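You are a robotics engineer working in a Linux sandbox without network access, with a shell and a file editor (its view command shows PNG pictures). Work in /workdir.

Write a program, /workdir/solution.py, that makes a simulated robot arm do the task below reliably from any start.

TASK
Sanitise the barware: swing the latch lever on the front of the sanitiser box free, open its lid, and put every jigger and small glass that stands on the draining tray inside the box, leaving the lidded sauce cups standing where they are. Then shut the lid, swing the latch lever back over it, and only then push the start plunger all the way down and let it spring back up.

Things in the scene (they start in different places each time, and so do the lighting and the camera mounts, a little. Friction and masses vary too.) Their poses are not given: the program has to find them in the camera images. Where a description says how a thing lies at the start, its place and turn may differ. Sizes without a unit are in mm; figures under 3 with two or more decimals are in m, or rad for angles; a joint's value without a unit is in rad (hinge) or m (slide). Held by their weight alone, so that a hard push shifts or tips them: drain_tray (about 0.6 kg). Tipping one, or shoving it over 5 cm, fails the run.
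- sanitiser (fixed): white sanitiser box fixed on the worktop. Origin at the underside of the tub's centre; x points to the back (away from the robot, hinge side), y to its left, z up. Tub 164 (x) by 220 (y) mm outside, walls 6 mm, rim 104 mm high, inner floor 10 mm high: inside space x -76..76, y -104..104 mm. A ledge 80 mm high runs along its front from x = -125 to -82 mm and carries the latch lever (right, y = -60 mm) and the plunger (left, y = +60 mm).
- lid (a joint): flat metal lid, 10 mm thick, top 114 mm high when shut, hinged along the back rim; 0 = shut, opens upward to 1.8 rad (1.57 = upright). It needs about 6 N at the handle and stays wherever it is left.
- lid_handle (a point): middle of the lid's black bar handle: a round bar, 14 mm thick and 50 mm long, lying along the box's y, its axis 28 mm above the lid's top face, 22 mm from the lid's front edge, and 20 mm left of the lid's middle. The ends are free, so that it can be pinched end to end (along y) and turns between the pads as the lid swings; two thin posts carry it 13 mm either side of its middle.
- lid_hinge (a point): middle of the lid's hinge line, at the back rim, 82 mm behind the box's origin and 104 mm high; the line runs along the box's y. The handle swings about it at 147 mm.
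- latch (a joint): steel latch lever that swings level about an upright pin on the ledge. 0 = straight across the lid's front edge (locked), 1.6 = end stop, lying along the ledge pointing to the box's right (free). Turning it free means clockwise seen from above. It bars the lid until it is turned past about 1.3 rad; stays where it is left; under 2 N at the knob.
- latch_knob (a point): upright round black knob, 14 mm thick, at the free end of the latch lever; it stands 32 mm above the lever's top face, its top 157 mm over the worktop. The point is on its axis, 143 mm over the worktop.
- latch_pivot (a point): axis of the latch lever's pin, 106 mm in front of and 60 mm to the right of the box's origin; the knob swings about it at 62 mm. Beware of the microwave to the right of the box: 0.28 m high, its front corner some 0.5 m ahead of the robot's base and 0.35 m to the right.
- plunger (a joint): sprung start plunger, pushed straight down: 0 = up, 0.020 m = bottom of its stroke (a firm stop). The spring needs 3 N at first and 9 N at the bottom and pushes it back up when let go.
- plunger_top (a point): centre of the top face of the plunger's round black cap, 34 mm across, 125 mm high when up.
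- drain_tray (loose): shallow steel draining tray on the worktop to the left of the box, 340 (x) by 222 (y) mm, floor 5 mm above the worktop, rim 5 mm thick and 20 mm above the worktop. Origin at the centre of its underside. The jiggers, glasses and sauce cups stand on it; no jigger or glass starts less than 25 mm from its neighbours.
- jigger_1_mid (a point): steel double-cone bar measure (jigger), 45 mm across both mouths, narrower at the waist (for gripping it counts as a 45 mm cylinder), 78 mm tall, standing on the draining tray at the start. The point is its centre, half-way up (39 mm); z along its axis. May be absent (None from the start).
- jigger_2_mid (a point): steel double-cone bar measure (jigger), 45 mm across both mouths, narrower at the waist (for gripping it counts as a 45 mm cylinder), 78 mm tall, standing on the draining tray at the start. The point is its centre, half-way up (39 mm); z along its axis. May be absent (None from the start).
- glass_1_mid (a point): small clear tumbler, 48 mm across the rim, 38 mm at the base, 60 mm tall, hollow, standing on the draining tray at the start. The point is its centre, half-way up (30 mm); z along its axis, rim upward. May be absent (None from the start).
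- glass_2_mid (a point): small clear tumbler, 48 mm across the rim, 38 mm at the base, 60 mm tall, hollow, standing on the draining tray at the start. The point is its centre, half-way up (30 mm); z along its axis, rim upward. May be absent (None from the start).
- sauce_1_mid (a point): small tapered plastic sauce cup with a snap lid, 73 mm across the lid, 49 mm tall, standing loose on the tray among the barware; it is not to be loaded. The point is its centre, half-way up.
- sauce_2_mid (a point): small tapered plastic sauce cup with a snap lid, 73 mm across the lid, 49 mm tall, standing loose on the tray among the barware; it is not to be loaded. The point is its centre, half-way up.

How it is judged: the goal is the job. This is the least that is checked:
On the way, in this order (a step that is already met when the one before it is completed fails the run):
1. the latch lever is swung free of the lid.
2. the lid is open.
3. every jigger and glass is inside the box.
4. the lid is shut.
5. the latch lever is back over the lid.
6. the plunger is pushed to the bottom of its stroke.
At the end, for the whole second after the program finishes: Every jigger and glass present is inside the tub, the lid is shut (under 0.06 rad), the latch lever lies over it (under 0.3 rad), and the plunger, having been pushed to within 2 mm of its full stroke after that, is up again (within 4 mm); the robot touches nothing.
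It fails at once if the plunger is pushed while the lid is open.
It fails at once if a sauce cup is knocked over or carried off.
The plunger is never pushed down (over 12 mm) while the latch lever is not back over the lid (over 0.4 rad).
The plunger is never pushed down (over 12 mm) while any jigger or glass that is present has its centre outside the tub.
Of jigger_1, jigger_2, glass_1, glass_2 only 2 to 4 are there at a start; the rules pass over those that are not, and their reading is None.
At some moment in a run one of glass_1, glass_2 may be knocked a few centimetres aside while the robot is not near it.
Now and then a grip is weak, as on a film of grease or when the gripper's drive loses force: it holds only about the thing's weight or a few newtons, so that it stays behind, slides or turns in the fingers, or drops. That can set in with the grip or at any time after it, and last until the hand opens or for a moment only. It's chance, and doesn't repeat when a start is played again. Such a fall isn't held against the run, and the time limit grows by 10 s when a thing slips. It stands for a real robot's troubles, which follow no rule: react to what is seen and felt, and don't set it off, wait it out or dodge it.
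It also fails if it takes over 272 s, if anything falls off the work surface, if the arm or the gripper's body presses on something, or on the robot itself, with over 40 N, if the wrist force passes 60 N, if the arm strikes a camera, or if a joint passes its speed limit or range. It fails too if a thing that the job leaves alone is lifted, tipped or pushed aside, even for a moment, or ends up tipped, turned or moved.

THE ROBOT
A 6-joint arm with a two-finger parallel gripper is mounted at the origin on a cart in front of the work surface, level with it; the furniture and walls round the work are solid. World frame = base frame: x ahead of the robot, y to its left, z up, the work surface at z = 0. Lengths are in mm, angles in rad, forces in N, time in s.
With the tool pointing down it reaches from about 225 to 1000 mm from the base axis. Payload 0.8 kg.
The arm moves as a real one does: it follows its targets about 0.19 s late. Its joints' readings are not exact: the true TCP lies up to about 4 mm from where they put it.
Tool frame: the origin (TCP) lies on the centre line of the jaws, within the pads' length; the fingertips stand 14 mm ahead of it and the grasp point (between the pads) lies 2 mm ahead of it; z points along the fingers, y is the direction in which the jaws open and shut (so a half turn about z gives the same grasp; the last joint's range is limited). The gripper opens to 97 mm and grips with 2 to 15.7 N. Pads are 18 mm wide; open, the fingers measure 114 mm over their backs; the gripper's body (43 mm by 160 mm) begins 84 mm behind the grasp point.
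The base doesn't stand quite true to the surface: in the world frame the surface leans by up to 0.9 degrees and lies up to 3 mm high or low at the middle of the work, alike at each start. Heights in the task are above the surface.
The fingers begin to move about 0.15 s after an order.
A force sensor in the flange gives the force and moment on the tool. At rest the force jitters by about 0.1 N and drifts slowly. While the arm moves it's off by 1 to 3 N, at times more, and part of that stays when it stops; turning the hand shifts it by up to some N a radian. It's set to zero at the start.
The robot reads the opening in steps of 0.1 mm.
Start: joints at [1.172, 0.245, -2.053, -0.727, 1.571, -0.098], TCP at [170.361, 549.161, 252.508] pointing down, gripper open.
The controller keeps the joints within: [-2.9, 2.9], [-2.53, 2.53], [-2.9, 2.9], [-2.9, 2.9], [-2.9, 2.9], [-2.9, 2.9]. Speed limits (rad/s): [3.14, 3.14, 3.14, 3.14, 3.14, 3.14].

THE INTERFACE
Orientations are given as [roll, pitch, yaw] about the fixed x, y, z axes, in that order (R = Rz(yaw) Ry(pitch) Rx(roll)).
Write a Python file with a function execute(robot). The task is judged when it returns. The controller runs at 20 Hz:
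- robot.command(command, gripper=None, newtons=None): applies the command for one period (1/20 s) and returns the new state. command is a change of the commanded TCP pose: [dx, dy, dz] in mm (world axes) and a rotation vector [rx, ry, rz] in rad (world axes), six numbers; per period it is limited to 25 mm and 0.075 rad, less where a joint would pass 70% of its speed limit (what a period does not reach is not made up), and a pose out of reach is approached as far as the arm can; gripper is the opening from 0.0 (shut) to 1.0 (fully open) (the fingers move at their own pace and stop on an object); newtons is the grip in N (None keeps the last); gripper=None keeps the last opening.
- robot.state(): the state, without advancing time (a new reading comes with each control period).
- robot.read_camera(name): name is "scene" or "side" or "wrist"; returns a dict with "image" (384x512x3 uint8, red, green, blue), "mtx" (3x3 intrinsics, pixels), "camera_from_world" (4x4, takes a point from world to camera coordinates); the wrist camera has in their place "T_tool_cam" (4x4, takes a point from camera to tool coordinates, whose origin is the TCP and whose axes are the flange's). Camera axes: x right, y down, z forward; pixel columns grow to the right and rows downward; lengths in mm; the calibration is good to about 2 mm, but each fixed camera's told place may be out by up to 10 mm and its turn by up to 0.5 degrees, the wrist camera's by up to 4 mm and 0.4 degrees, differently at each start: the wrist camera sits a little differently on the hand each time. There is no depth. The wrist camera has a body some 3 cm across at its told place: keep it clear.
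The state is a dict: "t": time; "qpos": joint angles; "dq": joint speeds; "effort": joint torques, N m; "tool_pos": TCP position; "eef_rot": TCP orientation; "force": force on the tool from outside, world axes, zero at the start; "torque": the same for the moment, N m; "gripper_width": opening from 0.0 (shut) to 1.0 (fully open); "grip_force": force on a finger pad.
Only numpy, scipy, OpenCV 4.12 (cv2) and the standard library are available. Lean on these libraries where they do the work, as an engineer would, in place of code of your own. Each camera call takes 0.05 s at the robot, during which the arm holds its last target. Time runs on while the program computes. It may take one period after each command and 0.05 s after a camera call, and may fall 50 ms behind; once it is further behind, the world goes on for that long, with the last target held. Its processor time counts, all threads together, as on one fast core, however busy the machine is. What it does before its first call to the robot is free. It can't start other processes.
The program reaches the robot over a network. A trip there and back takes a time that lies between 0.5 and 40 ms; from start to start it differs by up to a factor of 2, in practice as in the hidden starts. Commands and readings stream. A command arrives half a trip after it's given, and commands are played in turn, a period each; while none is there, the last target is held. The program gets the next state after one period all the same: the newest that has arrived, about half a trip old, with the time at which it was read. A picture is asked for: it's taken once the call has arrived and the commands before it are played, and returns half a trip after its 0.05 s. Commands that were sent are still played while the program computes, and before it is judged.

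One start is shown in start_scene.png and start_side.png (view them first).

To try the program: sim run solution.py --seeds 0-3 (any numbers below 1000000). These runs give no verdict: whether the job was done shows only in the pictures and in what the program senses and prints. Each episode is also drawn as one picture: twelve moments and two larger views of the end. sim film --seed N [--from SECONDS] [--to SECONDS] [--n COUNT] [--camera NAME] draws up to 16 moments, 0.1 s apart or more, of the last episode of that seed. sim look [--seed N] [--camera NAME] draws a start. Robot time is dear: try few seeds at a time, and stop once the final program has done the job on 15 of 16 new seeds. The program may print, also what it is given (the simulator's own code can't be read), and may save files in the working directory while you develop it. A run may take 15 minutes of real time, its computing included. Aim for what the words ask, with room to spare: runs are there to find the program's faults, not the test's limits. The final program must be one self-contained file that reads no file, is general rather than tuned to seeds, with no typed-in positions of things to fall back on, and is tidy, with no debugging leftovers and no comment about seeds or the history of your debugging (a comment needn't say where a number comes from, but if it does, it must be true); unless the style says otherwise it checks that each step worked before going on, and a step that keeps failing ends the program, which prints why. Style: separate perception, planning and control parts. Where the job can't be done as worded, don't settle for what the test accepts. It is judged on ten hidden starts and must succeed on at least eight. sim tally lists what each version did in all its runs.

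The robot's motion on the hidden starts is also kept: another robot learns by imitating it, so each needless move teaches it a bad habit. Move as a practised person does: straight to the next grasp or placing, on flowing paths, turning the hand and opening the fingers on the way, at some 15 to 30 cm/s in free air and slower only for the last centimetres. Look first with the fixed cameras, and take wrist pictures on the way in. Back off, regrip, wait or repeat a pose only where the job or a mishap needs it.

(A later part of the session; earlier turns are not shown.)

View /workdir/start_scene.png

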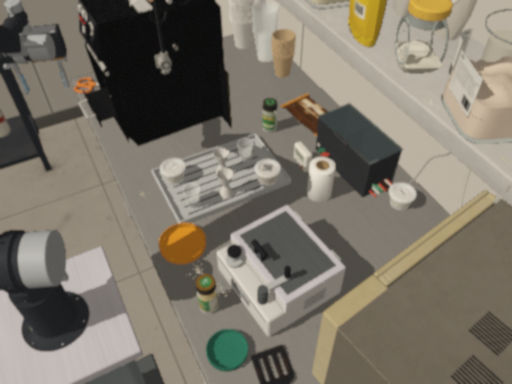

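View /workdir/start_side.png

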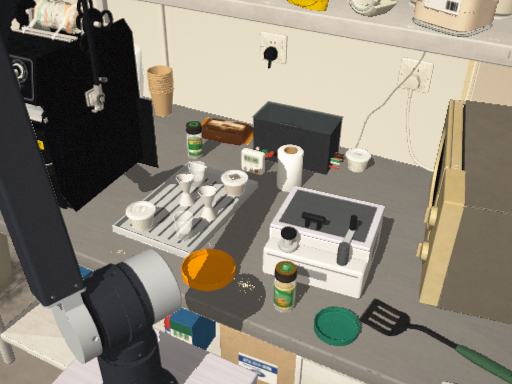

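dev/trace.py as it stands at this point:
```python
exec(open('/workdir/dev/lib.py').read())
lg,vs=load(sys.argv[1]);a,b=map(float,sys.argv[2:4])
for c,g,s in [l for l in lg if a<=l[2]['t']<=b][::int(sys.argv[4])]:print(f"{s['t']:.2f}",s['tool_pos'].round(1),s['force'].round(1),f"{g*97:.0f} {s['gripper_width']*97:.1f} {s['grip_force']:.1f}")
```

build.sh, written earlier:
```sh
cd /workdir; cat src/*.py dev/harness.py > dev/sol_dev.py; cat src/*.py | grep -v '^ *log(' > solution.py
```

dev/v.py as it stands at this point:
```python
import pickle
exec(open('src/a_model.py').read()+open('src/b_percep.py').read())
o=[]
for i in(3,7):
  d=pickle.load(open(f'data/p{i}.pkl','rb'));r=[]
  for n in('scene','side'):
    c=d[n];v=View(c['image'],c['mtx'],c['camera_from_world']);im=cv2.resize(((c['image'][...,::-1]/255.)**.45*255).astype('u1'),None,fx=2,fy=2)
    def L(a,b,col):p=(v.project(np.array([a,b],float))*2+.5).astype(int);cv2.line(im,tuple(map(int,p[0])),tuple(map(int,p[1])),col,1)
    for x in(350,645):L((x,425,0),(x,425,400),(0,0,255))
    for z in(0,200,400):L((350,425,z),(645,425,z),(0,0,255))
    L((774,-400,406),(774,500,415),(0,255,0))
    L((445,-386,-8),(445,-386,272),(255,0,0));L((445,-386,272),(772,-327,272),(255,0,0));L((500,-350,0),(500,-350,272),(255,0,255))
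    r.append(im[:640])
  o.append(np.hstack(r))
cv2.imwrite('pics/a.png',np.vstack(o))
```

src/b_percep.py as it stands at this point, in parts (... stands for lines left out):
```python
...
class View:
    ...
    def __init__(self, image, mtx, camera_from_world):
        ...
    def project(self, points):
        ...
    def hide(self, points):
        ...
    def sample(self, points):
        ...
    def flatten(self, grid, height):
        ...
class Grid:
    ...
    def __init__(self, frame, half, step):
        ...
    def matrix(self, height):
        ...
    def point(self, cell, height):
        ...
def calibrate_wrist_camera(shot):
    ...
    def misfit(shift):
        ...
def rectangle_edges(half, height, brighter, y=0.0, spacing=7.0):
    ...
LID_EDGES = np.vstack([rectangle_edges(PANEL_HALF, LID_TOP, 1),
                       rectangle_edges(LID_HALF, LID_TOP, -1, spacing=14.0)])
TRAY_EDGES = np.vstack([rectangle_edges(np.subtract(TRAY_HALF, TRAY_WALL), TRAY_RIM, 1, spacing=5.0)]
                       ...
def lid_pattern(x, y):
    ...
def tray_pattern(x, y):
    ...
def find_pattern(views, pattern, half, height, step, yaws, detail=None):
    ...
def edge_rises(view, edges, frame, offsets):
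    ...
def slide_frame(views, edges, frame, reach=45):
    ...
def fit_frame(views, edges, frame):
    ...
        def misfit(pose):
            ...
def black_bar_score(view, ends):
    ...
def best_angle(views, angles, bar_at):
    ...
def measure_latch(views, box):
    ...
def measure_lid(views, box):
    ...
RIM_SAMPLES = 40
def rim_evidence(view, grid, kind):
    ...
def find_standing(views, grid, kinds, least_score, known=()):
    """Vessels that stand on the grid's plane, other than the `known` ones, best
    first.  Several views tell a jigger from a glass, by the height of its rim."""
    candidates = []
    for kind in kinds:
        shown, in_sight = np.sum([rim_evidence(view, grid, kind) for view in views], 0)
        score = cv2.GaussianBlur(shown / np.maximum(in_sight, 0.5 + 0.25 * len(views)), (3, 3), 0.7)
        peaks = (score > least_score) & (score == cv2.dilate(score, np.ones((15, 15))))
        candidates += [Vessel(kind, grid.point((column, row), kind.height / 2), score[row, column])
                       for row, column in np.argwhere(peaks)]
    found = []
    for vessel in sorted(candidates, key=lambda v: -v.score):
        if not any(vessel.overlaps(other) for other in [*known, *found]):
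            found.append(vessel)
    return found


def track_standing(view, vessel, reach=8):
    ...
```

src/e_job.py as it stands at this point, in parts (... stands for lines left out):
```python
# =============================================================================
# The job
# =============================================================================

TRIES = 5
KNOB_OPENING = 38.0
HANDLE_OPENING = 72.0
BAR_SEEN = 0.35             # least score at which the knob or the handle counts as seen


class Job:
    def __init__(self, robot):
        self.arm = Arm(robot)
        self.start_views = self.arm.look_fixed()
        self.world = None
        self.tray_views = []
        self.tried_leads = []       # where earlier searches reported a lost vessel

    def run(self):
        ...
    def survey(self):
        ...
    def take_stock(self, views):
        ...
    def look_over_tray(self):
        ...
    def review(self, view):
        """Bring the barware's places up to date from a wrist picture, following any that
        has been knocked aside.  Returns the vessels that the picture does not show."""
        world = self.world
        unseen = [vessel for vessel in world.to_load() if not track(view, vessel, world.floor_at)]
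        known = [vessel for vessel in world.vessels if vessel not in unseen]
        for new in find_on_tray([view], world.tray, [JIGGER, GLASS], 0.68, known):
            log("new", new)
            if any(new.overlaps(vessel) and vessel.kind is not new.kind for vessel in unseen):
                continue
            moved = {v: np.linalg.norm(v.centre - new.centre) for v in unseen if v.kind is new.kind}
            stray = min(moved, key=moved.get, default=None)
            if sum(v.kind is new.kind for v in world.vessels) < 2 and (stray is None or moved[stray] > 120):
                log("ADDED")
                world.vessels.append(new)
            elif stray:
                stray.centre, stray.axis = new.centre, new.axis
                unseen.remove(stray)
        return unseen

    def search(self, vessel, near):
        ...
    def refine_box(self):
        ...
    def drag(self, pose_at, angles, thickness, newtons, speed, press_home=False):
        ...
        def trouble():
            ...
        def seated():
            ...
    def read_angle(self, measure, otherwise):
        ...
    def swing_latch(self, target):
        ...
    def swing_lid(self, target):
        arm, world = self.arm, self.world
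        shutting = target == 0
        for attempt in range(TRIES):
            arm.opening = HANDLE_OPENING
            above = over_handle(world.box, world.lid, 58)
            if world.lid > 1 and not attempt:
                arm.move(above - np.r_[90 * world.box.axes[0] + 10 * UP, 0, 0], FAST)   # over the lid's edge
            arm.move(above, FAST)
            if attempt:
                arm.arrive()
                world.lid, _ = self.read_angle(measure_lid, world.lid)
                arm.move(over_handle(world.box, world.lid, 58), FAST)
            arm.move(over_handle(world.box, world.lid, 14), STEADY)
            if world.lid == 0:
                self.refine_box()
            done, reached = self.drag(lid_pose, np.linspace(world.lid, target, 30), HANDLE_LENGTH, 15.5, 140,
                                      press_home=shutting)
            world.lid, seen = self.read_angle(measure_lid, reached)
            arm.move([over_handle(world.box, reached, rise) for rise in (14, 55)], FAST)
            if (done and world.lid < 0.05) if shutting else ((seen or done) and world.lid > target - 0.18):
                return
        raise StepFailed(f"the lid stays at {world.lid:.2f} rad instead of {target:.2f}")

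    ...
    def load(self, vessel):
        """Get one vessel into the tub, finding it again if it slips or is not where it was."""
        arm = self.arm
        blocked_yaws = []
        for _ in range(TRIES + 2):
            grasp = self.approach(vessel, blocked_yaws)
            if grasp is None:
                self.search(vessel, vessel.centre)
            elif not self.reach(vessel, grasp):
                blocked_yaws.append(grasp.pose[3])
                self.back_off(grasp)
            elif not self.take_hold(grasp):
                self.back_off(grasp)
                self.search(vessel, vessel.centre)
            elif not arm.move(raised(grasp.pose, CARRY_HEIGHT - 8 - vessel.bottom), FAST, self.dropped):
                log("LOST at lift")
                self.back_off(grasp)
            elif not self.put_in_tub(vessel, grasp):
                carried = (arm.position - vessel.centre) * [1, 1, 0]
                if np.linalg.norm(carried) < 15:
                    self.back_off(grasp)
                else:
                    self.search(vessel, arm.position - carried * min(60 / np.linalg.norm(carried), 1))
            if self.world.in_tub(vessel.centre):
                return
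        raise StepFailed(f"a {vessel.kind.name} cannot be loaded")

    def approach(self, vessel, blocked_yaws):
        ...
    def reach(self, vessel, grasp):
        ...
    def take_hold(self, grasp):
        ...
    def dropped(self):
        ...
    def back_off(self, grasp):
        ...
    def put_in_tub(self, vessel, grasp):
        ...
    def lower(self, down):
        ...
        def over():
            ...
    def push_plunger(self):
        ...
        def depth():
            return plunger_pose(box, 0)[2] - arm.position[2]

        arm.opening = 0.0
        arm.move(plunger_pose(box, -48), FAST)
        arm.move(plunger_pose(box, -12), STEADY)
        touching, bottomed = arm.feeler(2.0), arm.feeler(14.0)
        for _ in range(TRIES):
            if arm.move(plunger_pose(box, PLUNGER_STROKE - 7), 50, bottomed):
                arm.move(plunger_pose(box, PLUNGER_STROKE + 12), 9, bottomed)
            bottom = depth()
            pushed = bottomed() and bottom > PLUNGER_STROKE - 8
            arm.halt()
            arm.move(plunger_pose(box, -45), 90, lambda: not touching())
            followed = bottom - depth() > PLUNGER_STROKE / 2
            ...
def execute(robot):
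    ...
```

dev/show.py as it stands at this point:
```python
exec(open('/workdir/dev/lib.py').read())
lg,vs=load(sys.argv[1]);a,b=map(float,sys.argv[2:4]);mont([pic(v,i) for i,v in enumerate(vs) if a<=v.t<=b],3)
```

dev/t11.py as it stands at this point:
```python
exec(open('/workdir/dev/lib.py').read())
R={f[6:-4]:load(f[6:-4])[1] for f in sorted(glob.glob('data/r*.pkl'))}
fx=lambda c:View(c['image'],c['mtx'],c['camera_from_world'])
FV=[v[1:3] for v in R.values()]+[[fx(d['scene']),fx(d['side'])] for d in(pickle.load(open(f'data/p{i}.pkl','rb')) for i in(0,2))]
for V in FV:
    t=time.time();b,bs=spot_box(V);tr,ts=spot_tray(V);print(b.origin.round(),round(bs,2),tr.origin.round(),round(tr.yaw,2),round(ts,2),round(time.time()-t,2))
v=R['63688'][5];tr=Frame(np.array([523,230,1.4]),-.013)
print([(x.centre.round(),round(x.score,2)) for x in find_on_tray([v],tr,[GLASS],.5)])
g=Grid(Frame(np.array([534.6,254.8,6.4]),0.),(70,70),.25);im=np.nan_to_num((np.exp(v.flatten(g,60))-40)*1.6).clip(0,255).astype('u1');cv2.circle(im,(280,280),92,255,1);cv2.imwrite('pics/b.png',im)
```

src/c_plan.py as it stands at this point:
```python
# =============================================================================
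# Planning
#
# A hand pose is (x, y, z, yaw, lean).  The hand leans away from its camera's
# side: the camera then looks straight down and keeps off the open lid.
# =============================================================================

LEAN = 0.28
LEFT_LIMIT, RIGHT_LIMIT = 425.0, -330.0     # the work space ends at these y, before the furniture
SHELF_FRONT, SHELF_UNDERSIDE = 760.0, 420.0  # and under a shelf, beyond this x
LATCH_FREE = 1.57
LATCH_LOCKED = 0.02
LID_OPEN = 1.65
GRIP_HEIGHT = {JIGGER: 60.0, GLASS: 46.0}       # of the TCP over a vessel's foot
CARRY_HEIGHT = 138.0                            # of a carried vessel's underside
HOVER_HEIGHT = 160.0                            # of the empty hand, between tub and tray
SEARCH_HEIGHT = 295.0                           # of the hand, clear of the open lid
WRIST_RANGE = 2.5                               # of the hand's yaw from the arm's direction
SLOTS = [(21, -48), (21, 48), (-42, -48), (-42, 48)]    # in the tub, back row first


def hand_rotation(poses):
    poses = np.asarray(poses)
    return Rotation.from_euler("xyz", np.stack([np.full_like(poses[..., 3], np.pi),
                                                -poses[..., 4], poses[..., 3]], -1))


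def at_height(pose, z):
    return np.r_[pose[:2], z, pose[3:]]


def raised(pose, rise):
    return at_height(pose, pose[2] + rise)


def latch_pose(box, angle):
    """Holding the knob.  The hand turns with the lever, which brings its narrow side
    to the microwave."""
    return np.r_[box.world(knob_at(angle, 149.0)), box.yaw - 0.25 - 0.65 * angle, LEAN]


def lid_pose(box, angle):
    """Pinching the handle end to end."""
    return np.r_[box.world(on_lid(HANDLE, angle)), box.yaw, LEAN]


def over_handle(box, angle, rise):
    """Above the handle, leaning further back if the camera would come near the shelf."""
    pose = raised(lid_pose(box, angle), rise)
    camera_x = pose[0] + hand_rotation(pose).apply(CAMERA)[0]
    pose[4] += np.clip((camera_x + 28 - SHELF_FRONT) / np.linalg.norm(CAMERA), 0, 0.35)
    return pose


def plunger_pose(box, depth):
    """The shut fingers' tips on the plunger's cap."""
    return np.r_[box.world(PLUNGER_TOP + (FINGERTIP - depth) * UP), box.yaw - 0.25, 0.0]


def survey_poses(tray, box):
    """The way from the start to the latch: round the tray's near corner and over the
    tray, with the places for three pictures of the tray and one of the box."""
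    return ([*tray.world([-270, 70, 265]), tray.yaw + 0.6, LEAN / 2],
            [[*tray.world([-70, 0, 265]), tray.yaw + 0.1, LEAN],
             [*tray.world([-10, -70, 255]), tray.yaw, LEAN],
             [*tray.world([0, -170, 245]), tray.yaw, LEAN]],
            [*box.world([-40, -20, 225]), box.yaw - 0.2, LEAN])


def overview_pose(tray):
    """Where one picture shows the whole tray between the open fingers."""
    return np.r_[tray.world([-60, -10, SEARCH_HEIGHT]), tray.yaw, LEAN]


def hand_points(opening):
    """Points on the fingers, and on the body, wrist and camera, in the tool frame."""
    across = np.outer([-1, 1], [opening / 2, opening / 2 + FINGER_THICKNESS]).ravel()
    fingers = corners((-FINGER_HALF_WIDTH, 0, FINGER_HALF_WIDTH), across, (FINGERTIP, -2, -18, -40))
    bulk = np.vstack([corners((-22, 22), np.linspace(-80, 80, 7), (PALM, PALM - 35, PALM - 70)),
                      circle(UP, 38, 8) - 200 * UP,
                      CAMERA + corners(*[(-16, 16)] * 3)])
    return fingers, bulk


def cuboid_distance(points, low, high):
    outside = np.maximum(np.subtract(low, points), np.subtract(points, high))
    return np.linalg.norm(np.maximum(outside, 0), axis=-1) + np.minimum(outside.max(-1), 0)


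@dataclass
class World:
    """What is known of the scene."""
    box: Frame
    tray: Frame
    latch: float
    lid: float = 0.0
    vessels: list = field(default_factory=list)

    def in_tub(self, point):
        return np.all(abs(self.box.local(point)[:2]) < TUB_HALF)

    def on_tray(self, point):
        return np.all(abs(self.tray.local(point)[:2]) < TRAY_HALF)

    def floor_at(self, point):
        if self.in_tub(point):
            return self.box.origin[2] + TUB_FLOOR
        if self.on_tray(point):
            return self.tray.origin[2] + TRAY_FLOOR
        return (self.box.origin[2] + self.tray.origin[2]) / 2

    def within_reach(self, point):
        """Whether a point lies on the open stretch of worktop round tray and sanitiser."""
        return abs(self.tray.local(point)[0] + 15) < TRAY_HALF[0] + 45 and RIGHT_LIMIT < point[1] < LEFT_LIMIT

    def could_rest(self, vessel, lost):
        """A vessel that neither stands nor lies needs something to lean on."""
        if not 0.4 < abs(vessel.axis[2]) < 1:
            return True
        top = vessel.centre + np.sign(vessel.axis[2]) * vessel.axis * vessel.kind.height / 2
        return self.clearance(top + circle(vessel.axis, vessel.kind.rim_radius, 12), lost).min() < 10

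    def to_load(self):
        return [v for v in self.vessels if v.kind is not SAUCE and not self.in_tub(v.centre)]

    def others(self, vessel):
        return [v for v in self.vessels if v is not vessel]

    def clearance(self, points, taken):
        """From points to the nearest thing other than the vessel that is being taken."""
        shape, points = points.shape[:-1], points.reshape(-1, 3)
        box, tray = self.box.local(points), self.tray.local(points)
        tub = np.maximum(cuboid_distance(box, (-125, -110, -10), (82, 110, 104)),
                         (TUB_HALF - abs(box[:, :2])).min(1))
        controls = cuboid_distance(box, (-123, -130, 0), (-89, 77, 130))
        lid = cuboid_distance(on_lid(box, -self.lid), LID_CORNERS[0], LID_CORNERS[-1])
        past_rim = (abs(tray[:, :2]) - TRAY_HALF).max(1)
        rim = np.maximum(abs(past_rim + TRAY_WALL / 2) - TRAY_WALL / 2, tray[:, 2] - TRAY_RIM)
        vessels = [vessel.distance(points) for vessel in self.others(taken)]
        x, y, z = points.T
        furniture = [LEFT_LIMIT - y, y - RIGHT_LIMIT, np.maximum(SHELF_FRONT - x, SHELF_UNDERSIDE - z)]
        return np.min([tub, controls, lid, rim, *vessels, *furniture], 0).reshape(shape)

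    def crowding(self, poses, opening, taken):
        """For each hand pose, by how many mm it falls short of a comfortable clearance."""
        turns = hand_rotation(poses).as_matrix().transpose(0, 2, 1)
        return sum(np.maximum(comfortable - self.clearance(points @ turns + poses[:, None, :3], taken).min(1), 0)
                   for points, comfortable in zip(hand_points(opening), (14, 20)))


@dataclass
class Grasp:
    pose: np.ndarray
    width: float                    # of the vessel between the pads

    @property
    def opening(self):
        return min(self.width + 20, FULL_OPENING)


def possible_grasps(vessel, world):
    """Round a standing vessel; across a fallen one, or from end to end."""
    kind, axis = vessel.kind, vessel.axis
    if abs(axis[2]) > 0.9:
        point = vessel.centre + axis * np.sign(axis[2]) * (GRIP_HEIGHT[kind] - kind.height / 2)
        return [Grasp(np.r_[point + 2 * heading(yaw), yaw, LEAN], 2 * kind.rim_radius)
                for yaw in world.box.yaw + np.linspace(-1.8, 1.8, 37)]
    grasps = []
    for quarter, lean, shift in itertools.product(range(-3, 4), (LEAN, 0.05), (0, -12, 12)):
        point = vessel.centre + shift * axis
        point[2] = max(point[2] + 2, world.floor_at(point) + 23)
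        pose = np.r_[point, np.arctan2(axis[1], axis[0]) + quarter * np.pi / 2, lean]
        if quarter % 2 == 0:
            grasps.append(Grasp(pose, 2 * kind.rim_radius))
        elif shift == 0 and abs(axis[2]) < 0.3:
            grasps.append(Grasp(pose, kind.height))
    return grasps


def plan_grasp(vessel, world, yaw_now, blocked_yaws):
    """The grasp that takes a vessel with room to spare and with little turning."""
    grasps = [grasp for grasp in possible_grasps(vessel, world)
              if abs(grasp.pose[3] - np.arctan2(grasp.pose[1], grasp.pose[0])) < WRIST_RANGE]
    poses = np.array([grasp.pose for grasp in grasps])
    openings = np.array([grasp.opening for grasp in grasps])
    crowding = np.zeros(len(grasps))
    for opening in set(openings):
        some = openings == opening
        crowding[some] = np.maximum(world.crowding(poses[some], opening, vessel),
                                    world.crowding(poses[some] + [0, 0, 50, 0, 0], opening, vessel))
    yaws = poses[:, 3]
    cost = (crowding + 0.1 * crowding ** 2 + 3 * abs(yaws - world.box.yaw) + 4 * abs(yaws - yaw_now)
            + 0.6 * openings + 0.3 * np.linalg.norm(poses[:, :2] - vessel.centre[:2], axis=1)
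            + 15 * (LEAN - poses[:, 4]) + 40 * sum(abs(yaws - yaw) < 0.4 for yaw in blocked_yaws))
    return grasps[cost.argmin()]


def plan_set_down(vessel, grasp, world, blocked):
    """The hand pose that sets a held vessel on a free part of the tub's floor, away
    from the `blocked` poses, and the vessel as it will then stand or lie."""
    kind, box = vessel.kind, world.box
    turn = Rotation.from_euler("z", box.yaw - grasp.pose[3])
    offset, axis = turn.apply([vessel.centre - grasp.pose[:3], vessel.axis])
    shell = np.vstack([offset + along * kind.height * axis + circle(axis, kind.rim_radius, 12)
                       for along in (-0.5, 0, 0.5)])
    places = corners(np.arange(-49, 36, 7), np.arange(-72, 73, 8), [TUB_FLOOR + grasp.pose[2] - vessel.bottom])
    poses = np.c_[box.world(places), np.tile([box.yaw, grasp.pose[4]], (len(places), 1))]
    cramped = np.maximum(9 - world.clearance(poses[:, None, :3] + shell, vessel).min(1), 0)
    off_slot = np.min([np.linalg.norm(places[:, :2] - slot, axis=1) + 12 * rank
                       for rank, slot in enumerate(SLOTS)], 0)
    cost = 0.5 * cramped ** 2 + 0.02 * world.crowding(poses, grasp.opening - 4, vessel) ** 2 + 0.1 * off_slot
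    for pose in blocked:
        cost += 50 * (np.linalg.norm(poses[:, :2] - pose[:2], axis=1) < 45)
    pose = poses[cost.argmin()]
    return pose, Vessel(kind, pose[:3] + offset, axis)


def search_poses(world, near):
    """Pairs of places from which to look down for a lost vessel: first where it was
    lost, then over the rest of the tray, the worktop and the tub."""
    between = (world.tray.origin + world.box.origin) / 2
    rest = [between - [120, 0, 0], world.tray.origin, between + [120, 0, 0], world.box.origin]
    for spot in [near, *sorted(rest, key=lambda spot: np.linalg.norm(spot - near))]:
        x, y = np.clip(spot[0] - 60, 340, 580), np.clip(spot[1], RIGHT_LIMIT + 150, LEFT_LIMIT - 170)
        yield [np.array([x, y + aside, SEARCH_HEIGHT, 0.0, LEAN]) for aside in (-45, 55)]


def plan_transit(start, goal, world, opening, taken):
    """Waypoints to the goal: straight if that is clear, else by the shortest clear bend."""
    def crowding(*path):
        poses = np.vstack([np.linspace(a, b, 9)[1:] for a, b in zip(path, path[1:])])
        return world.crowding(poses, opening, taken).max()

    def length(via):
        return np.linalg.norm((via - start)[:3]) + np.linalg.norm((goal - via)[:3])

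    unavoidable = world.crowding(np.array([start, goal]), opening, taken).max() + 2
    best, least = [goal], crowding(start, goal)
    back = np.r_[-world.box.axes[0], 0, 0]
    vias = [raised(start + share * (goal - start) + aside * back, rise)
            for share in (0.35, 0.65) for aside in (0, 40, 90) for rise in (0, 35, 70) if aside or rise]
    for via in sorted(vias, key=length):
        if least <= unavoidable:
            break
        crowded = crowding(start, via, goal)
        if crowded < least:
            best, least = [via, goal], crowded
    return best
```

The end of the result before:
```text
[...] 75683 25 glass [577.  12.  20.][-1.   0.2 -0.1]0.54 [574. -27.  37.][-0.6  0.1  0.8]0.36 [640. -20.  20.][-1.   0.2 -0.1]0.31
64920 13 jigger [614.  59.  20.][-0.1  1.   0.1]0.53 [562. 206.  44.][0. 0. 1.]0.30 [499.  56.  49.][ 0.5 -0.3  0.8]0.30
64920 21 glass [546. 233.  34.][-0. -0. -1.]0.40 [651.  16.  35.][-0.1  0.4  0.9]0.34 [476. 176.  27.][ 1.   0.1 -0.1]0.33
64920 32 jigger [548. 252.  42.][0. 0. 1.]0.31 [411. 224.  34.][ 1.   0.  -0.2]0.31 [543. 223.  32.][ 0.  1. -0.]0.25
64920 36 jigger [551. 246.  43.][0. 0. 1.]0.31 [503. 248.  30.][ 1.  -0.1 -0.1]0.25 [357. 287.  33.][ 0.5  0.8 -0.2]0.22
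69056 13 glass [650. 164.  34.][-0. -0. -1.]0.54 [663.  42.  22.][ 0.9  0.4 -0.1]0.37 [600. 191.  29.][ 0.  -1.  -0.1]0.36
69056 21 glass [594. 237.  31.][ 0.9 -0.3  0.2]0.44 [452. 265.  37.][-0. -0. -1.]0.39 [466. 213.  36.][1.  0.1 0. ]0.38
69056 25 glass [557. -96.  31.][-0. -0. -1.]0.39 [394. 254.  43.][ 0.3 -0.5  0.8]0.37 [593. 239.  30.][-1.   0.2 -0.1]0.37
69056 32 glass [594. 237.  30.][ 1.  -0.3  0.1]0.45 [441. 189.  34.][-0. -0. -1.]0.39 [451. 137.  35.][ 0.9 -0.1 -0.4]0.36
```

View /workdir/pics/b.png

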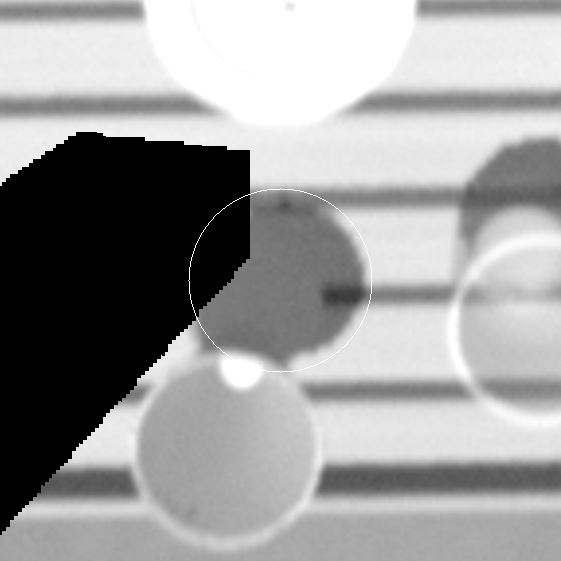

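```bash
cd /workdir; python3 - <<'E'
s=open('src/b_percep.py').read()
i=s.index("def ring_scores");j=s.index("def warmth");s=s[:i]+s[j:]
s=s.replace('''def find_standing(views, grid, kind, least_score):
    """Places where a vessel of this kind stands on the grid's plane."""
    score = ring_scores(views, grid, kind.ring_radius, kind.height)
''','''def find_standing(views, grid, kind, least_score, least_sight):
    """Places where a vessel of this kind stands on the grid's plane.  The score is the share
    of its rim in sight that shows; with under `least_sight` rims in sight, it is lower."""
    shown, in_sight = np.sum([ring_evidence(view, grid, kind.ring_radius, kind.height) for view in views], 0)
    score = cv2.GaussianBlur(shown / np.maximum(in_sight, least_sight), (3, 3), 0.7)
''').replace("vessel.kind, 0.55), ())","vessel.kind, 0.55, 0.65), ())")
s=s.replace('''    candidates = [vessel for kind in kinds
                  for vessel in find_standing(views, grid, kind, least_score - TINT_WEIGHT * (kind is JIGGER))]
''','''    candidates = []
    for kind in kinds:
        candidates += find_standing(views, grid, kind, least_score - TINT_WEIGHT, 0.78 + 0.12 * len(views))
''')
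open('src/b_percep.py','w').write(s)
s=open('src/e_job.py').read()
s=s.replace("                world.vessels.append(new)\n","                world.vessels.append(new)\n                self.unconfirmed.add(new)\n")
s=s.replace("        self.tried_leads = []","        self.unconfirmed = set()    # vessels that only one picture has shown\n        self.tried_leads = []")
s=s.replace('''            if grasp is None:
''','''            if grasp is None and vessel in self.unconfirmed:
                self.world.vessels.remove(vessel)
                return
            self.unconfirmed.discard(vessel)
            if grasp is None:
''')
s=s.replace("PLUNGER_STROKE / 2","0.4 * PLUNGER_STROKE")
open('src/e_job.py','w').write(s)
E
cat > dev/t12.py <<'E'
exec(open('/workdir/dev/lib.py').read())
for f in sorted(glob.glob('data/r*.pkl')):
    k=f[6:-4];lg,vs=load(k);V=vs[3:6]
    if k in('75683','64920','69056'):continue
    t=time.time();slide_frame(V[1:2],TRAY_EDGES,Frame(np.array([521,260,0.]),0.),75);tr,fit=fit_frame(V,TRAY_EDGES,Frame(np.array([521,230,0.]),0.));t=time.time()-t;S=find_on_tray(V,tr,[SAUCE],.48)[:2];B=find_on_tray(V,tr,[GLASS,JIGGER],.42,S)
    o=[]
    for i,v in enumerate(vs):
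        if i>4 and v.focal<400:o+=[f"{i}:{x.kind.name[0]}{x.centre[:2].round().astype(int)}{x.score:.2f}" for x in find_on_tray([v],tr,[JIGGER,GLASS],.52,S+B)]
    print(k,f'{t:.2f}',[round(float(b.score),2) for b in B],*o)
E
python3 dev/t12.py
```

```text
54427 0.04 [0.79, 0.75, 0.53] 6:j[583 158]0.58 11:g[508 219]0.82 12:g[510 219]0.76 13:g[509 221]0.88 14:g[509 217]0.70 15:g[508 218]0.86
60216 0.06 [0.93, 0.92, 0.77, 0.77]
61038 0.04 [0.91, 0.9, 0.72] 6:j[594 163]0.60
62573 0.04 [0.84, 0.81, 0.77, 0.76] 6:j[540 160]0.52
63371 0.04 [0.98, 0.88, 0.87, 0.85] 5:j[606 258]0.62 12:j[614 252]0.67 13:j[607 257]0.65 16:j[602 259]0.63
63688 0.04 [0.91, 0.89, 0.86, 0.84] 5:j[536 247]0.71 15:j[476 272]0.64
66106 0.05 [0.86, 0.81, 0.73, 0.71] 15:g[442 245]0.52 17:g[442 245]0.56 18:g[441 247]0.62 19:g[441 247]0.66
66179 0.04 [0.82, 0.82, 0.77, 0.77]
66790 0.04 [0.92, 0.8] 13:g[380 260]0.93 14:g[379 261]0.65
67924 0.04 [0.99, 0.9, 0.82]
68258 0.04 [0.84, 0.8, 0.69]
68862 0.04 [0.92, 0.79]
69496 0.04 [0.8, 0.68, 0.6]
74884 0.04 [0.89, 0.88, 0.86, 0.83] 5:g[631 219]0.58
```

```bash
cd /workdir; python3 - <<'E'
s=open('src/e_job.py').read()
s=s.replace('''[JIGGER, GLASS], 0.68, known):
            log("new", new)
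            if any(new.overlaps(vessel) and vessel.kind is not new.kind for vessel in unseen):
                continue
''','''[JIGGER, GLASS], CLEAR_RIM[GLASS], known):
            if new.score < CLEAR_RIM[new.kind] or any(new.overlaps(v) and v.kind is not new.kind for v in unseen):
                continue
            log("new", new)
''').replace("BAR_SEEN =","CLEAR_RIM = {GLASS: 0.6, JIGGER: 0.8}       # least score at which one picture shows a new vessel\nBAR_SEEN =")
open('src/e_job.py','w').write(s)
E
cat > dev/fault2.py <<'E'

_drag=Job.drag;_st={'n':None,'seen':set()}
def _d(self,pose_at,angles,*a,**k):
    key=(pose_at.__name__,round(angles[-1],2))
    if key not in _st['seen']:
        _st['seen'].add(key);_st['n']=int(np.random.default_rng(int(self.arm.position[0]*100)).integers(8,45 if pose_at is lid_pose else 22))
    return _drag(self,pose_at,angles,*a,**k)
Job.drag=_d
def FAULT(s,g,n):
    if _st['n'] is not None:
        if g==0:
            _st['n']-=1
            if _st['n']==0:log('INJECT')
            if _st['n']<=0:return g,2.0
        elif _st['n']<=0:_st['n']=None
    return g,n
E
echo 'cat dev/sol_dev.py dev/fault2.py > dev/weak.py' >> dev/build.sh; sh dev/build.sh; sim run dev/weak.py --seeds 21,23,24,25 | grep -vE 'held|drawn|placed|approach True'
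```

```text
seed 21: stopped at 22.66 s: the force at the wrist passed 60 N (22.66 s, 0.09 s of it while the program computed)
  peaks (forces smoothed over 0.04 s; joint_speed as a share of its limit): {'wrist_N': 62.24, 'joint_speed': 0.34}
  printed:
    4.6 tray 0.51 <[522.7 229.6   0.9] -0.007> 0.75 box 0.52 <[ 620.7 -126.    -4.8] -0.170> 0.97 latch 0.17 0.99
    6.5 INJECT
    7.4 drag True 14.00 2.71 [ 1.44  1.45 -3.01]
    7.9 measure_latch 1.56 0.84
    10.4 INJECT
    11.0 drag False 42.00 2.83 [-178.76   32.61  -73.95]
    11.7 measure_lid -0.01 1.00
    12.8 measure_lid 0.00 1.00
    16.4 drag True 50.12 8.02 [-4.76  1.41  1.64]
    16.8 measure_lid 1.54 0.47
    17.2 stock <sau [406.8 278.   30.4] 0.90 > <sau [513.2 296.   30.4] 0.85 > <jig [588.7 187.9  44.9] 0.98 > <gla [634.3 266.3  35.9] 0.90 > <gla [467.6 212.5  35.9] 0.83 >
    id 67924
seed 23: ran (45.45 s)
  peaks (forces smoothed over 0.04 s; joint_speed as a share of its limit): {'wrist_N': 34.83, 'joint_speed': 0.33}
  printed:
    4.4 tray 0.49 <[520.2 231.1   2.8] -0.006> 0.76 box 0.81 <[ 535.9 -107.6   -5.4] -0.163> 0.85 latch 0.18 0.97
    6.0 INJECT
    7.2 drag True 14.00 3.09 [ 2.39  0.3  -2.15]
    7.7 measure_latch 1.56 0.63
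    11.9 INJECT
    12.1 drag False 45.25 2.07 [-46.05   9.49   4.99]
    12.8 measure_lid 1.17 0.86
    13.7 measure_lid 1.19 0.89
    16.0 drag True 50.12 10.61 [-3.97  2.8   2.32]
    16.4 measure_lid 1.61 0.82
    16.7 stock <sau [416.7 268.   32.3] 0.93 > <sau [411.1 168.   32.3] 0.89 > <jig [612.8 248.1  46.8] 0.91 > <gla [496.3 203.8  37.8] 0.74 >
    34.0 INJECT
    35.6 drag True 50.22 21.48 [  0.63   0.2  -10.31]
    36.0 measure_lid -0.01 0.95
    38.4 INJECT
    40.1 drag True 14.10 2.98 [-3.35 -1.37 -1.08]
    40.5 measure_latch 0.04 1.00
    43.6 plunger True 16.97 -3.84
    Done: barware loaded, lid shut and latched, plunger pushed.
    id 62168
seed 24: ran (46.06 s, 0.1 s of it while the program computed)
  peaks (forces smoothed over 0.04 s; joint_speed as a share of its limit): {'wrist_N': 36.98, 'joint_speed': 0.34}
  printed:
    4.7 tray 0.61 <[521.6 232.7   2.3] -0.003> 0.73 box 0.77 <[ 594.2 -158.2   -5.3] -0.004> 0.87 latch 0.15 0.99
    6.7 INJECT
    7.6 drag True 14.00 3.80 [ 2.62  0.41 -3.06]
    8.0 measure_latch 1.54 0.69
    11.6 INJECT
    11.7 drag False 43.73 1.46 [-137.26    1.58  -24.62]
    12.4 measure_lid 0.49 1.00
    13.3 measure_lid 0.50 0.90
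    16.4 drag True 50.12 7.41 [-4.59  0.74  0.78]
    16.8 measure_lid 1.60 0.65
    17.1 stock <sau [519.2 280.2  31.8] 0.72 > <sau [501.4 182.7  31.8] 0.70 > <jig [593.9 173.7  46.3] 0.94 > <gla [642.9 252.3  37.3] 0.84 >
    35.0 INJECT
    36.4 drag True 51.64 25.90 [  1.01   0.01 -10.45]
    36.8 measure_lid -0.01 0.95
    39.1 INJECT
    40.8 drag True 14.10 5.61 [-1.67 -2.58 -2.25]
    41.2 measure_latch 0.03 0.99
    44.3 plunger True 17.08 -3.57
    Done: barware loaded, lid shut and latched, plunger pushed.
    id 68193
seed 25: ran (56.68 s, 0.09 s of it while the program computed)
  peaks (forces smoothed over 0.04 s; joint_speed as a share of its limit): {'wrist_N': 27.36, 'joint_speed': 0.34}
  printed:
    4.7 tray 0.44 <[520.8 233.3   2.7] -0.001> 0.70 box 0.79 <[ 568.3 -168.1   -5.6] -0.057> 0.88 latch 0.03 1.00
    6.5 INJECT
    7.7 drag True 14.00 5.06 [ 0.76  1.77 -3.13]
    8.2 measure_latch 1.56 0.67
    11.2 INJECT
    11.4 drag False 43.63 0.70 [-175.59   12.01  -67.43]
    12.2 measure_lid 0.02 0.97
    13.2 measure_lid 0.04 0.97
    17.1 drag True 50.12 6.06 [-4.18  0.79 -1.66]
    17.5 measure_lid 1.61 0.88
    17.8 stock <sau [393.3 189.7  32.2] 0.90 > <sau [644.6 290.7  32.2] 0.85 > <jig [550.7 167.   46.7] 0.89 > <gla [414.6 277.2  37.7] 0.86 > <gla [620.8 195.7  37.7] 0.78 >
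    41.6 INJECT
    42.2 drag False 54.28 4.73 [170.71  -9.16 101.45]
    42.6 measure_lid 1.47 0.94
    43.5 measure_lid 1.47 0.90
    47.0 drag True 50.12 25.67 [ 0.39 -1.05 -1.2 ]
    47.5 measure_lid -0.02 0.97
    50.2 INJECT
    51.5 drag True 14.10 5.47 [-1.86 -2.44 -1.82]
    51.9 measure_latch 0.03 0.99
    54.8 plunger True 16.70 -0.07
    Done: barware loaded, lid shut and latched, plunger pushed.
    id 68686
4 run
```

```bash
cd /workdir; python3 dev/trace.py 67924 16.3 23 3; a=$(sim film --seed 21 --from 20.5 --to 22.7 --n 8 --camera side | cut -d' ' -f2); cp $a pics/b.png; cp $(ls -t pics/film_*_21.png | head -1) pics/c.png; python3 dev/trace.py 67924 22.3 23 1
```

View /workdir/pics/c.png

```text
16.30 [ 746.3 -129.2  240.2] [-0.3  3.2  6.2] 0 50.1 15.5
16.45 [ 749.4 -129.8  239.2] [-0.9  3.7  6.1] 72 50.1 15.5
16.60 [ 750.  -130.3  238.7] [1.  0.6 2.7] 72 51.1 1.2
16.75 [ 749.8 -131.7  236.4] [ 0.7 -1.7  1.1] 72 68.6 0.0
16.98 [ 752.  -131.4  238.1] [ 0.4 -1.3 -0.2] 72 71.9 0.0
17.12 [ 755.7 -131.8  245.1] [ 1.5 -2.4  1.1] 72 72.0 0.0
17.27 [ 751.7 -129.1  250.9] [ 1.4 -1.6 -0.4] 65 72.0 0.0
17.43 [ 746.7 -125.6  270.9] [ 0.7 -2.7  0.1] 65 67.3 0.0
17.57 [ 736.2 -106.2  281.4] [ 2.  -2.4  0.5] 65 65.1 0.0
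17.73 [721.7 -77.3 274.7] [ 4.5 -6.4  4.5] 65 65.0 2.2
17.88 [706.2 -44.9 261.9] [ 3.3 -4.6  4.1] 65 65.0 1.7
18.02 [689.8 -11.6 246.9] [ 3.7 -4.5  3. ] 65 65.0 1.4
18.18 [673.6  22.  232.3] [ 1.2 -0.1  0.3] 65 65.0 0.0
18.32 [656.5  55.7 218.4] [ 0.7 -2.   0.4] 65 65.0 0.0
18.48 [640.7  88.6 208. ] [ 1.8 -1.9  1.2] 65 65.0 0.0
18.62 [624.9 121.5 195.4] [-0.4 -0.7  1.9] 65 65.0 0.0
18.86 [604.8 162.7 177.1] [ 1.  -2.3  0.3] 65 65.0 0.0
19.01 [596.  179.3 161.7] [ 1.8 -1.7  1. ] 65 65.0 0.0
19.23 [591.1 187.7 136. ] [ 1.4 -1.5  0.9] 65 65.0 0.0
19.38 [591.4 188.3 121.1] [ 1.  -2.2  2.3] 65 65.0 0.0
19.53 [591.  188.2 101.5] [ 0.9 -1.1  0.9] 65 65.0 0.0
19.68 [590.7 188.1  83.3] [ 1.7 -3.   0.7] 65 65.0 0.0
19.83 [589.9 187.9  70.6] [ 1.4 -1.8  0.5] 0 65.0 0.0
19.98 [589.9 187.9  66.9] [ 1.7 -2.1  0.3] 0 63.9 0.0
20.13 [590.  188.   66.7] [ 0.5 -1.   0.9] 0 45.3 0.1
20.28 [590.1 187.9  66.7] [ 0.8 -2.1  1.7] 0 44.1 13.9
20.43 [590.  187.9  66.7] [ 1.5 -1.7  4. ] 0 44.1 13.9
20.58 [589.1 187.7  78.3] [ 2.2 -2.7 -2.1] 0 44.1 14.0
20.73 [589.1 187.7 109.9] [ 1.6 -2.4 -1.1] 0 44.1 14.0
20.88 [588.1 187.5 145.1] [ 0.5 -2.5 -0.4] 0 44.1 14.0
21.03 [589.2 179.8 174. ] [1.  0.  0.3] 0 44.1 14.0
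21.18 [596.5 152.2 188.5] [ 2.  -1.   0.6] 0 44.1 14.0
21.33 [600.1 114.8 189.8] [ 0.8 -2.  -0. ] 0 44.1 14.0
21.48 [603.9  75.8 190.2] [ 1.1 -1.6 -0.4] 0 44.1 14.0
21.63 [607.8  36.6 190.5] [ 0.  -1.5  0.5] 0 44.1 14.0
21.78 [609.3  -2.4 190.5] [ 1.  -0.4 -0.7] 0 44.1 14.0
21.93 [612.1 -41.2 193.2] [ 0.8 -2.  -0.9] 0 44.1 14.0
22.08 [616.3 -80.1 194.7] [ 1.1 -1.7 -0.6] 0 44.1 14.0
22.23 [ 620.3 -119.1  195. ] [ 0.4 -1.3 -1.5] 0 44.1 14.0
22.38 [ 621.5 -152.1  190. ] [-3.6 -1.3 -2.1] 0 44.1 14.0
22.53 [ 625.  -170.4  177.8] [-0.7 -2.2  0.5] 0 44.1 14.0
22.33 [ 621.1 -142.5  192.4] [-2.5 -0.2 -2.4] 0 44.1 14.0
22.38 [ 621.5 -152.1  190. ] [-3.6 -1.3 -2.1] 0 44.1 14.0
22.43 [ 622.2 -160.   186.6] [-2.7 -0.  -2.4] 0 44.1 14.0
22.48 [ 623.4 -166.2  182.6] [-1.8 -1.6 -1.4] 0 44.1 14.0
22.53 [ 625.  -170.4  177.8] [-0.7 -2.2  0.5] 0 44.1 14.0
22.58 [ 626.7 -173.3  172.2] [-0.8 -1.3  2.9] 0 44.1 17.3
22.63 [ 631.8 -174.6  173.1] [-33.4  16.5  56.5] 0 44.1 43.1
```

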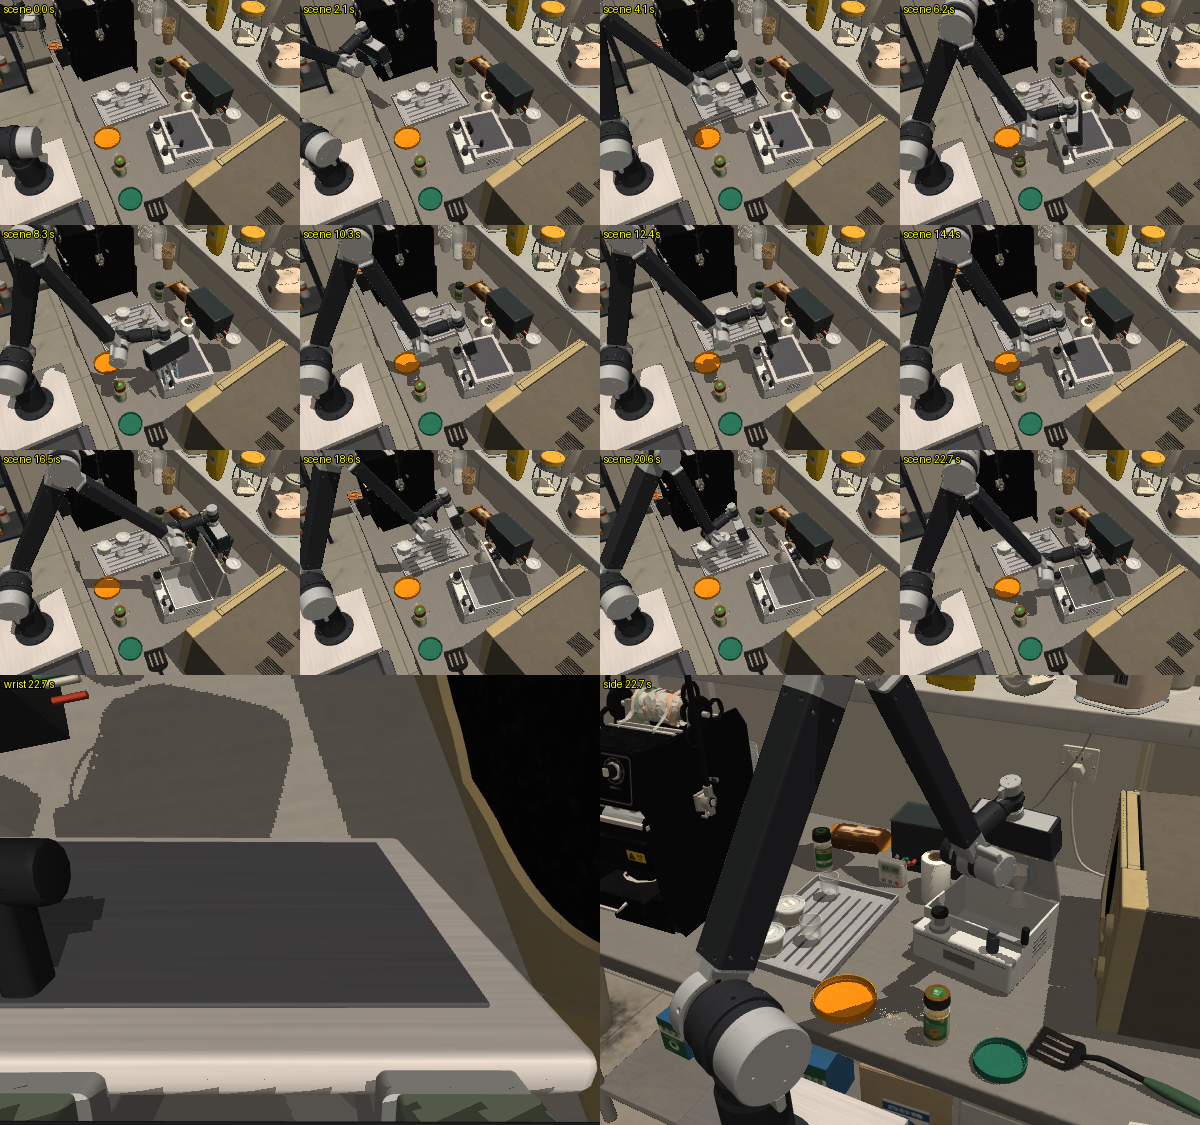

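```bash
cd /workdir; python3 - <<'E'
s=open('src/c_plan.py').read()
s=s[:s.index("def plan_transit")]+'''def plan_transit(start, goal, world, opening, taken):
    """Waypoints to the goal: straight if that is clear, else by the shortest clear bend."""
    ends = np.array([start, goal])
    at_ends = world.crowding(ends, opening, taken)

    def length(*path):
        return np.linalg.norm(np.diff(path, axis=0)[:, :3], axis=1).sum()

    def crowding(*path):
        """The worst on the path, over what cannot be helped next to its ends."""
        poses = np.vstack([np.linspace(a, b, 6 + int(length(a, b) / 12)) for a, b in zip(path, path[1:])])
        nearness = np.maximum(1 - np.linalg.norm(poses[:, None, :3] - ends[:, :3], axis=2) / 50, 0)
        return (world.crowding(poses, opening, taken) - nearness @ at_ends).max()

    best, least = [goal], crowding(start, goal)
    forward = np.r_[-world.box.axes[0], 0, 0]
    vias = [raised(start + share * (goal - start) + aside * forward, rise)
            for share in (0.35, 0.65) for aside in (0, 40, 90) for rise in (0, 35, 70) if aside or rise]
    for via in sorted(vias, key=lambda via: length(start, via, goal)):
        if least < 2:
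            break
        crowded = crowding(start, via, goal)
        if crowded < least - 1:
            best, least = [via, goal], crowded
    return best


'''
s=s.replace("cuboid_distance(on_lid(box, -self.lid), LID_CORNERS[0], LID_CORNERS[-1])","cuboid_distance(on_lid(box, -self.lid), LID_CORNERS[0] - LID_MARGIN, LID_CORNERS[-1] + LID_MARGIN)").replace("GRIP_HEIGHT =","LID_MARGIN = (10, 6, 0)                         # round its edges, as blended paths cut corners\nGRIP_HEIGHT =")
open('src/c_plan.py','w').write(s)
s=open('src/e_job.py').read()
s=s.replace("for rise in (14, 55)]","for rise in (14, 45 + 12 * reached)]").replace("over_handle(world.box, world.lid, 58)","over_handle(world.box, world.lid)").replace("arm.move([over_handle(world.box, reached, rise) for rise in (14, 45 + 12 * reached)], FAST)","arm.move([over_handle(world.box, reached, 14), over_handle(world.box, reached)], FAST)")
open('src/e_job.py','w').write(s)
s=open('src/c_plan.py').read()
s=s.replace('''angle, rise):
    """Above the handle, leaning further back if the camera would come near the shelf."""
    pose = raised(lid_pose(box, angle), rise)''','''angle, rise=None):
    """Above the handle, by default clear of the lid's edge too.  The hand leans further
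    back if its camera would come near the shelf."""
    pose = raised(lid_pose(box, angle), rise or 52 + 14 * np.sin(angle))''').replace("SEARCH_HEIGHT = 295.0","SEARCH_HEIGHT = 305.0")
open('src/c_plan.py','w').write(s)
E
cat > dev/brush.py <<'E'
exec(open('/workdir/dev/lib.py').read())
import os
from scipy.ndimage import median_filter
for f in sorted(glob.glob('data/r*.pkl'),key=os.path.getmtime)[-int(sys.argv[1]):]:
    lg=pickle.load(open(f,'rb'))[0];F=np.array([s['force'] for _,_,s in lg]);g=np.array([g for _,g,_ in lg]);t=np.array([s['t'] for _,_,s in lg]);gf=np.array([s['grip_force'] for _,_,s in lg]);w=97*np.array([s['gripper_width'] for _,_,s in lg]);P=np.array([s['tool_pos'] for _,_,s in lg])
    op=np.convolve(g==0,np.ones(8))[:len(g)]==0;carry=(g==0)&(w>38)&(w<47.5)&(gf>3)&(P[:,2]>85);m=op|carry
    d=np.linalg.norm(F[m]-median_filter(F[m],(41,1)),axis=1);bad=(d>4.5)|(op&(gf>.3))[m]
    print(f[6:-4],round(d.max(),1),[(round(a,1),round(b)) for a,b in zip(t[m][bad],d[bad])][::2][:10])
E
python3 dev/brush.py 30; sh dev/build.sh; sim run dev/weak.py --seeds 21 | grep -E 'seed|peaks|Done|Stop|measure_lid';python3 dev/brush.py 1
```

```text
62573 18.7 [(51.1, 19), (51.2, 13), (53.4, 10), (53.5, 7), (53.6, 3), (55.8, 7), (55.9, 4)]
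66179 22.1 [(42.5, 5), (52.0, 20), (52.1, 16), (54.3, 15), (54.4, 10), (56.5, 16), (56.6, 10)]
68862 4.3 []
63371 3.0 []
66106 3.7 []
68258 2.8 []
75683 6.0 [(46.9, 6), (47.0, 5)]
69056 2.8 []
64920 19.3 [(24.4, 8), (24.5, 19)]
66790 3.0 []
61038 3.3 []
63688 3.1 []
69496 3.5 []
54427 2.8 []
74884 4.3 []
60216 3.1 []
67924 68.5 [(17.7, 8), (17.8, 6), (17.9, 5), (18.0, 5), (18.1, 3), (22.6, 69)]
62168 4.7 [(40.6, 5), (40.7, 5)]
68193 18.0 [(17.9, 10)]
68686 2.9 []
seed 21: ran (52.98 s, 0.14 s of it while the program computed)
  peaks (forces smoothed over 0.04 s; joint_speed as a share of its limit): {'wrist_N': 29.01, 'joint_speed': 0.35}
    12.4 measure_lid 0.63 0.91
    13.3 measure_lid 0.64 0.81
    16.6 measure_lid 1.56 0.60
    43.7 measure_lid 0.00 0.91
    Done: barware loaded, lid shut and latched, plunger pushed.
seed 21 drawn, picture: /workdir/pics/film_50_21.png
67924 3.1 [(43.7, 2)]
```

```bash
cd /workdir; cat > dev/fake.py <<'E'
exec(open('/workdir/dev/lib.py').read())
def log(*a):pass
calibrate_wrist_camera=lambda s:np.eye(4)
class Fake:
    def __init__(s,p):s.c=p.copy();s.p=p.copy();s.q=deque([p.copy()]*2,2);s.w=72;s.stop=50;s.rec=[];s.tag=''
    def state(s):return dict(t=0,tool_pos=s.p[:3].copy(),eef_rot=[np.pi,-s.p[4],s.p[3]],force=np.zeros(3),gripper_width=s.w/97)
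    def read_camera(s,n):return None
    def step(s):s.p=s.p+.4*(s.q[0]-s.p);s.q.append(s.c.copy());s.rec.append((s.tag,s.p.copy(),s.w))
    def command(s,c,g,n):
        R=(Rotation.from_rotvec(c[3:])*hand_rotation(s.c)).as_euler('xyz');s.c=np.r_[s.c[:3]+c[:3],R[2],-R[1]];s.w=max(s.w+np.clip(g*97-s.w,-7,7),min(s.stop,s.w));s.step()
        assert np.linalg.norm(c[:3])<25 and np.linalg.norm(c[3:])<.075
        return s.state()
Arm.look=lambda s:(s.robot.step(),s.robot.step());Arm.look_fixed=lambda s:None
Job.review=lambda s,v:[];Job.refine_box=lambda s:None;Job.read_angle=lambda s,m,o:(min(o,1.59),True)
rng=np.random.default_rng(int(sys.argv[1]));res={};M=LID_MARGIN;slow=[]
_pt=plan_transit
def plan_transit(*a):t=time.time();r=_pt(*a);slow.append((time.time()-t,len(r)));return r
for it in range(40):
    box=Frame(np.array([rng.uniform(515,625),rng.uniform(-170,-45),-5]),rng.uniform(-.22,.22));tray=Frame(np.array([521,230,1.]),0.);V=[]
    while len(V)<6:
        V=[]
        for k in(SAUCE,SAUCE,JIGGER,GLASS,JIGGER,GLASS):
            for _ in range(50):
                c=tray.world([rng.uniform(-135,135),rng.uniform(-75,75),5+k.height/2])
                if all(np.linalg.norm((c-o.centre)[:2])>k.rim_radius+o.kind.rim_radius+25 for o in V):V.append(Vessel(k,c,UP));break
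    r=Fake(lid_pose(box,0.));j=Job(r);w=j.world=World(box,tray,1.5,0.,V);r.tag='x';j.swing_lid(LID_OPEN);r.rec=[]
    def check(v,name):
        global LID_MARGIN
        LID_MARGIN=(0,0,0)
        for tag,p,wd in r.rec:
            f,b=hand_points(wd);R=hand_rotation(p);o={name+' fingers':R.apply(f)+p[:3],name+' bulk':R.apply(b)+p[:3]}
            if v and wd<47 :
                pts=p[:3]-GRIP_HEIGHT[v.kind]*UP+np.vstack([circle(UP,v.kind.foot_radius,16),circle(UP,v.kind.rim_radius,16)+v.kind.height*UP]);o['item']=pts
            for n,P in o.items():res.setdefault(n,{}).setdefault(it,[]).append((round(w.clearance(P,v).min(),1),tuple(box.local(p[:3]).round().astype(int)),round(p[3]-box.yaw,1)))
        LID_MARGIN=M;r.rec=[]
    while L:=w.to_load():
        v=min(L,key=lambda v:np.linalg.norm(v.centre-box.origin));r.stop=45;j.load(v);check(v,'load')
    class Stop(Exception):pass
    def st(*a,**k):j.arm.move(lid_pose(box,w.lid),STEADY);j.arm.arrive(7);raise Stop
    j.drag=st
    try:j.swing_lid(0.)
    except Stop:check(None,'toLid')
for n,d in res.items():print(n,sorted(min(x) for x in d.values())[:4])
s=np.array(slow);print('transit time max',s[:,0].max(),'bent',np.mean(s[:,1]>1),'slow',np.mean(s[:,0]>.06))
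E
for i in 1 2; do python3 dev/fake.py $i > /tmp/f$i & done; wait; cat /tmp/f1 /tmp/f2
```

```text
load fingers [(10.1, (-42, -48, 113), -0.0), (10.1, (-42, -48, 113), 0.0), (10.1, (-42, -48, 113), -0.0), (10.1, (-42, -48, 113), 0.0)]
load bulk [(0.8, (131, 21, 280), 0.0), (1.3, (130, 21, 279), 0.0), (1.3, (130, 21, 281), -0.0), (1.4, (130, 21, 280), 0.0)]
item [(5.9, (13, 429, 71), 0.0), (6.1, (-35, 48, 59), 0.0), (6.2, (-35, 48, 59), 0.0), (6.3, (-35, -48, 59), -0.0)]
toLid fingers [(11.5, (-42, 48, 125), -0.0), (11.5, (-42, 48, 125), 0.0), (11.5, (-42, 48, 125), 0.0), (11.5, (-42, 48, 125), -0.0)]
toLid bulk [(-2.1, (123, 20, 252), 0.0), (-2.1, (123, 20, 252), 0.0), (0.3, (123, 20, 251), -0.0), (0.9, (123, 20, 251), -0.0)]
transit time max 0.04721498489379883 bent 0.11875 slow 0.0
load fingers [(10.1, (-42, -48, 113), 0.0), (10.1, (-42, -48, 113), -0.0), (10.1, (-42, -48, 113), -0.0), (10.1, (-42, -48, 113), 0.0)]
load bulk [(-0.1, (130, 21, 279), 0.0), (1.3, (130, 21, 279), 0.0), (1.8, (131, 21, 279), -0.0), (2.0, (130, 21, 281), 0.0)]
item [(6.4, (-119, 97, 182), -0.0), (6.6, (-93, 96, 183), 0.0), (6.8, (-111, 95, 183), 0.1), (6.8, (-35, -40, 59), 0.0)]
toLid fingers [(11.5, (-42, 48, 125), 0.0), (11.5, (-42, 48, 125), -0.0), (11.5, (-42, 48, 125), -0.0), (11.5, (-42, 48, 125), 0.0)]
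toLid bulk [(-2.6, (123, 20, 254), -0.0), (-1.8, (123, 20, 252), 0.0), (-1.8, (123, 20, 252), -0.0), (-1.8, (123, 20, 252), 0.0)]
transit time max 0.05109357833862305 bent 0.11666666666666667 slow 0.0
```

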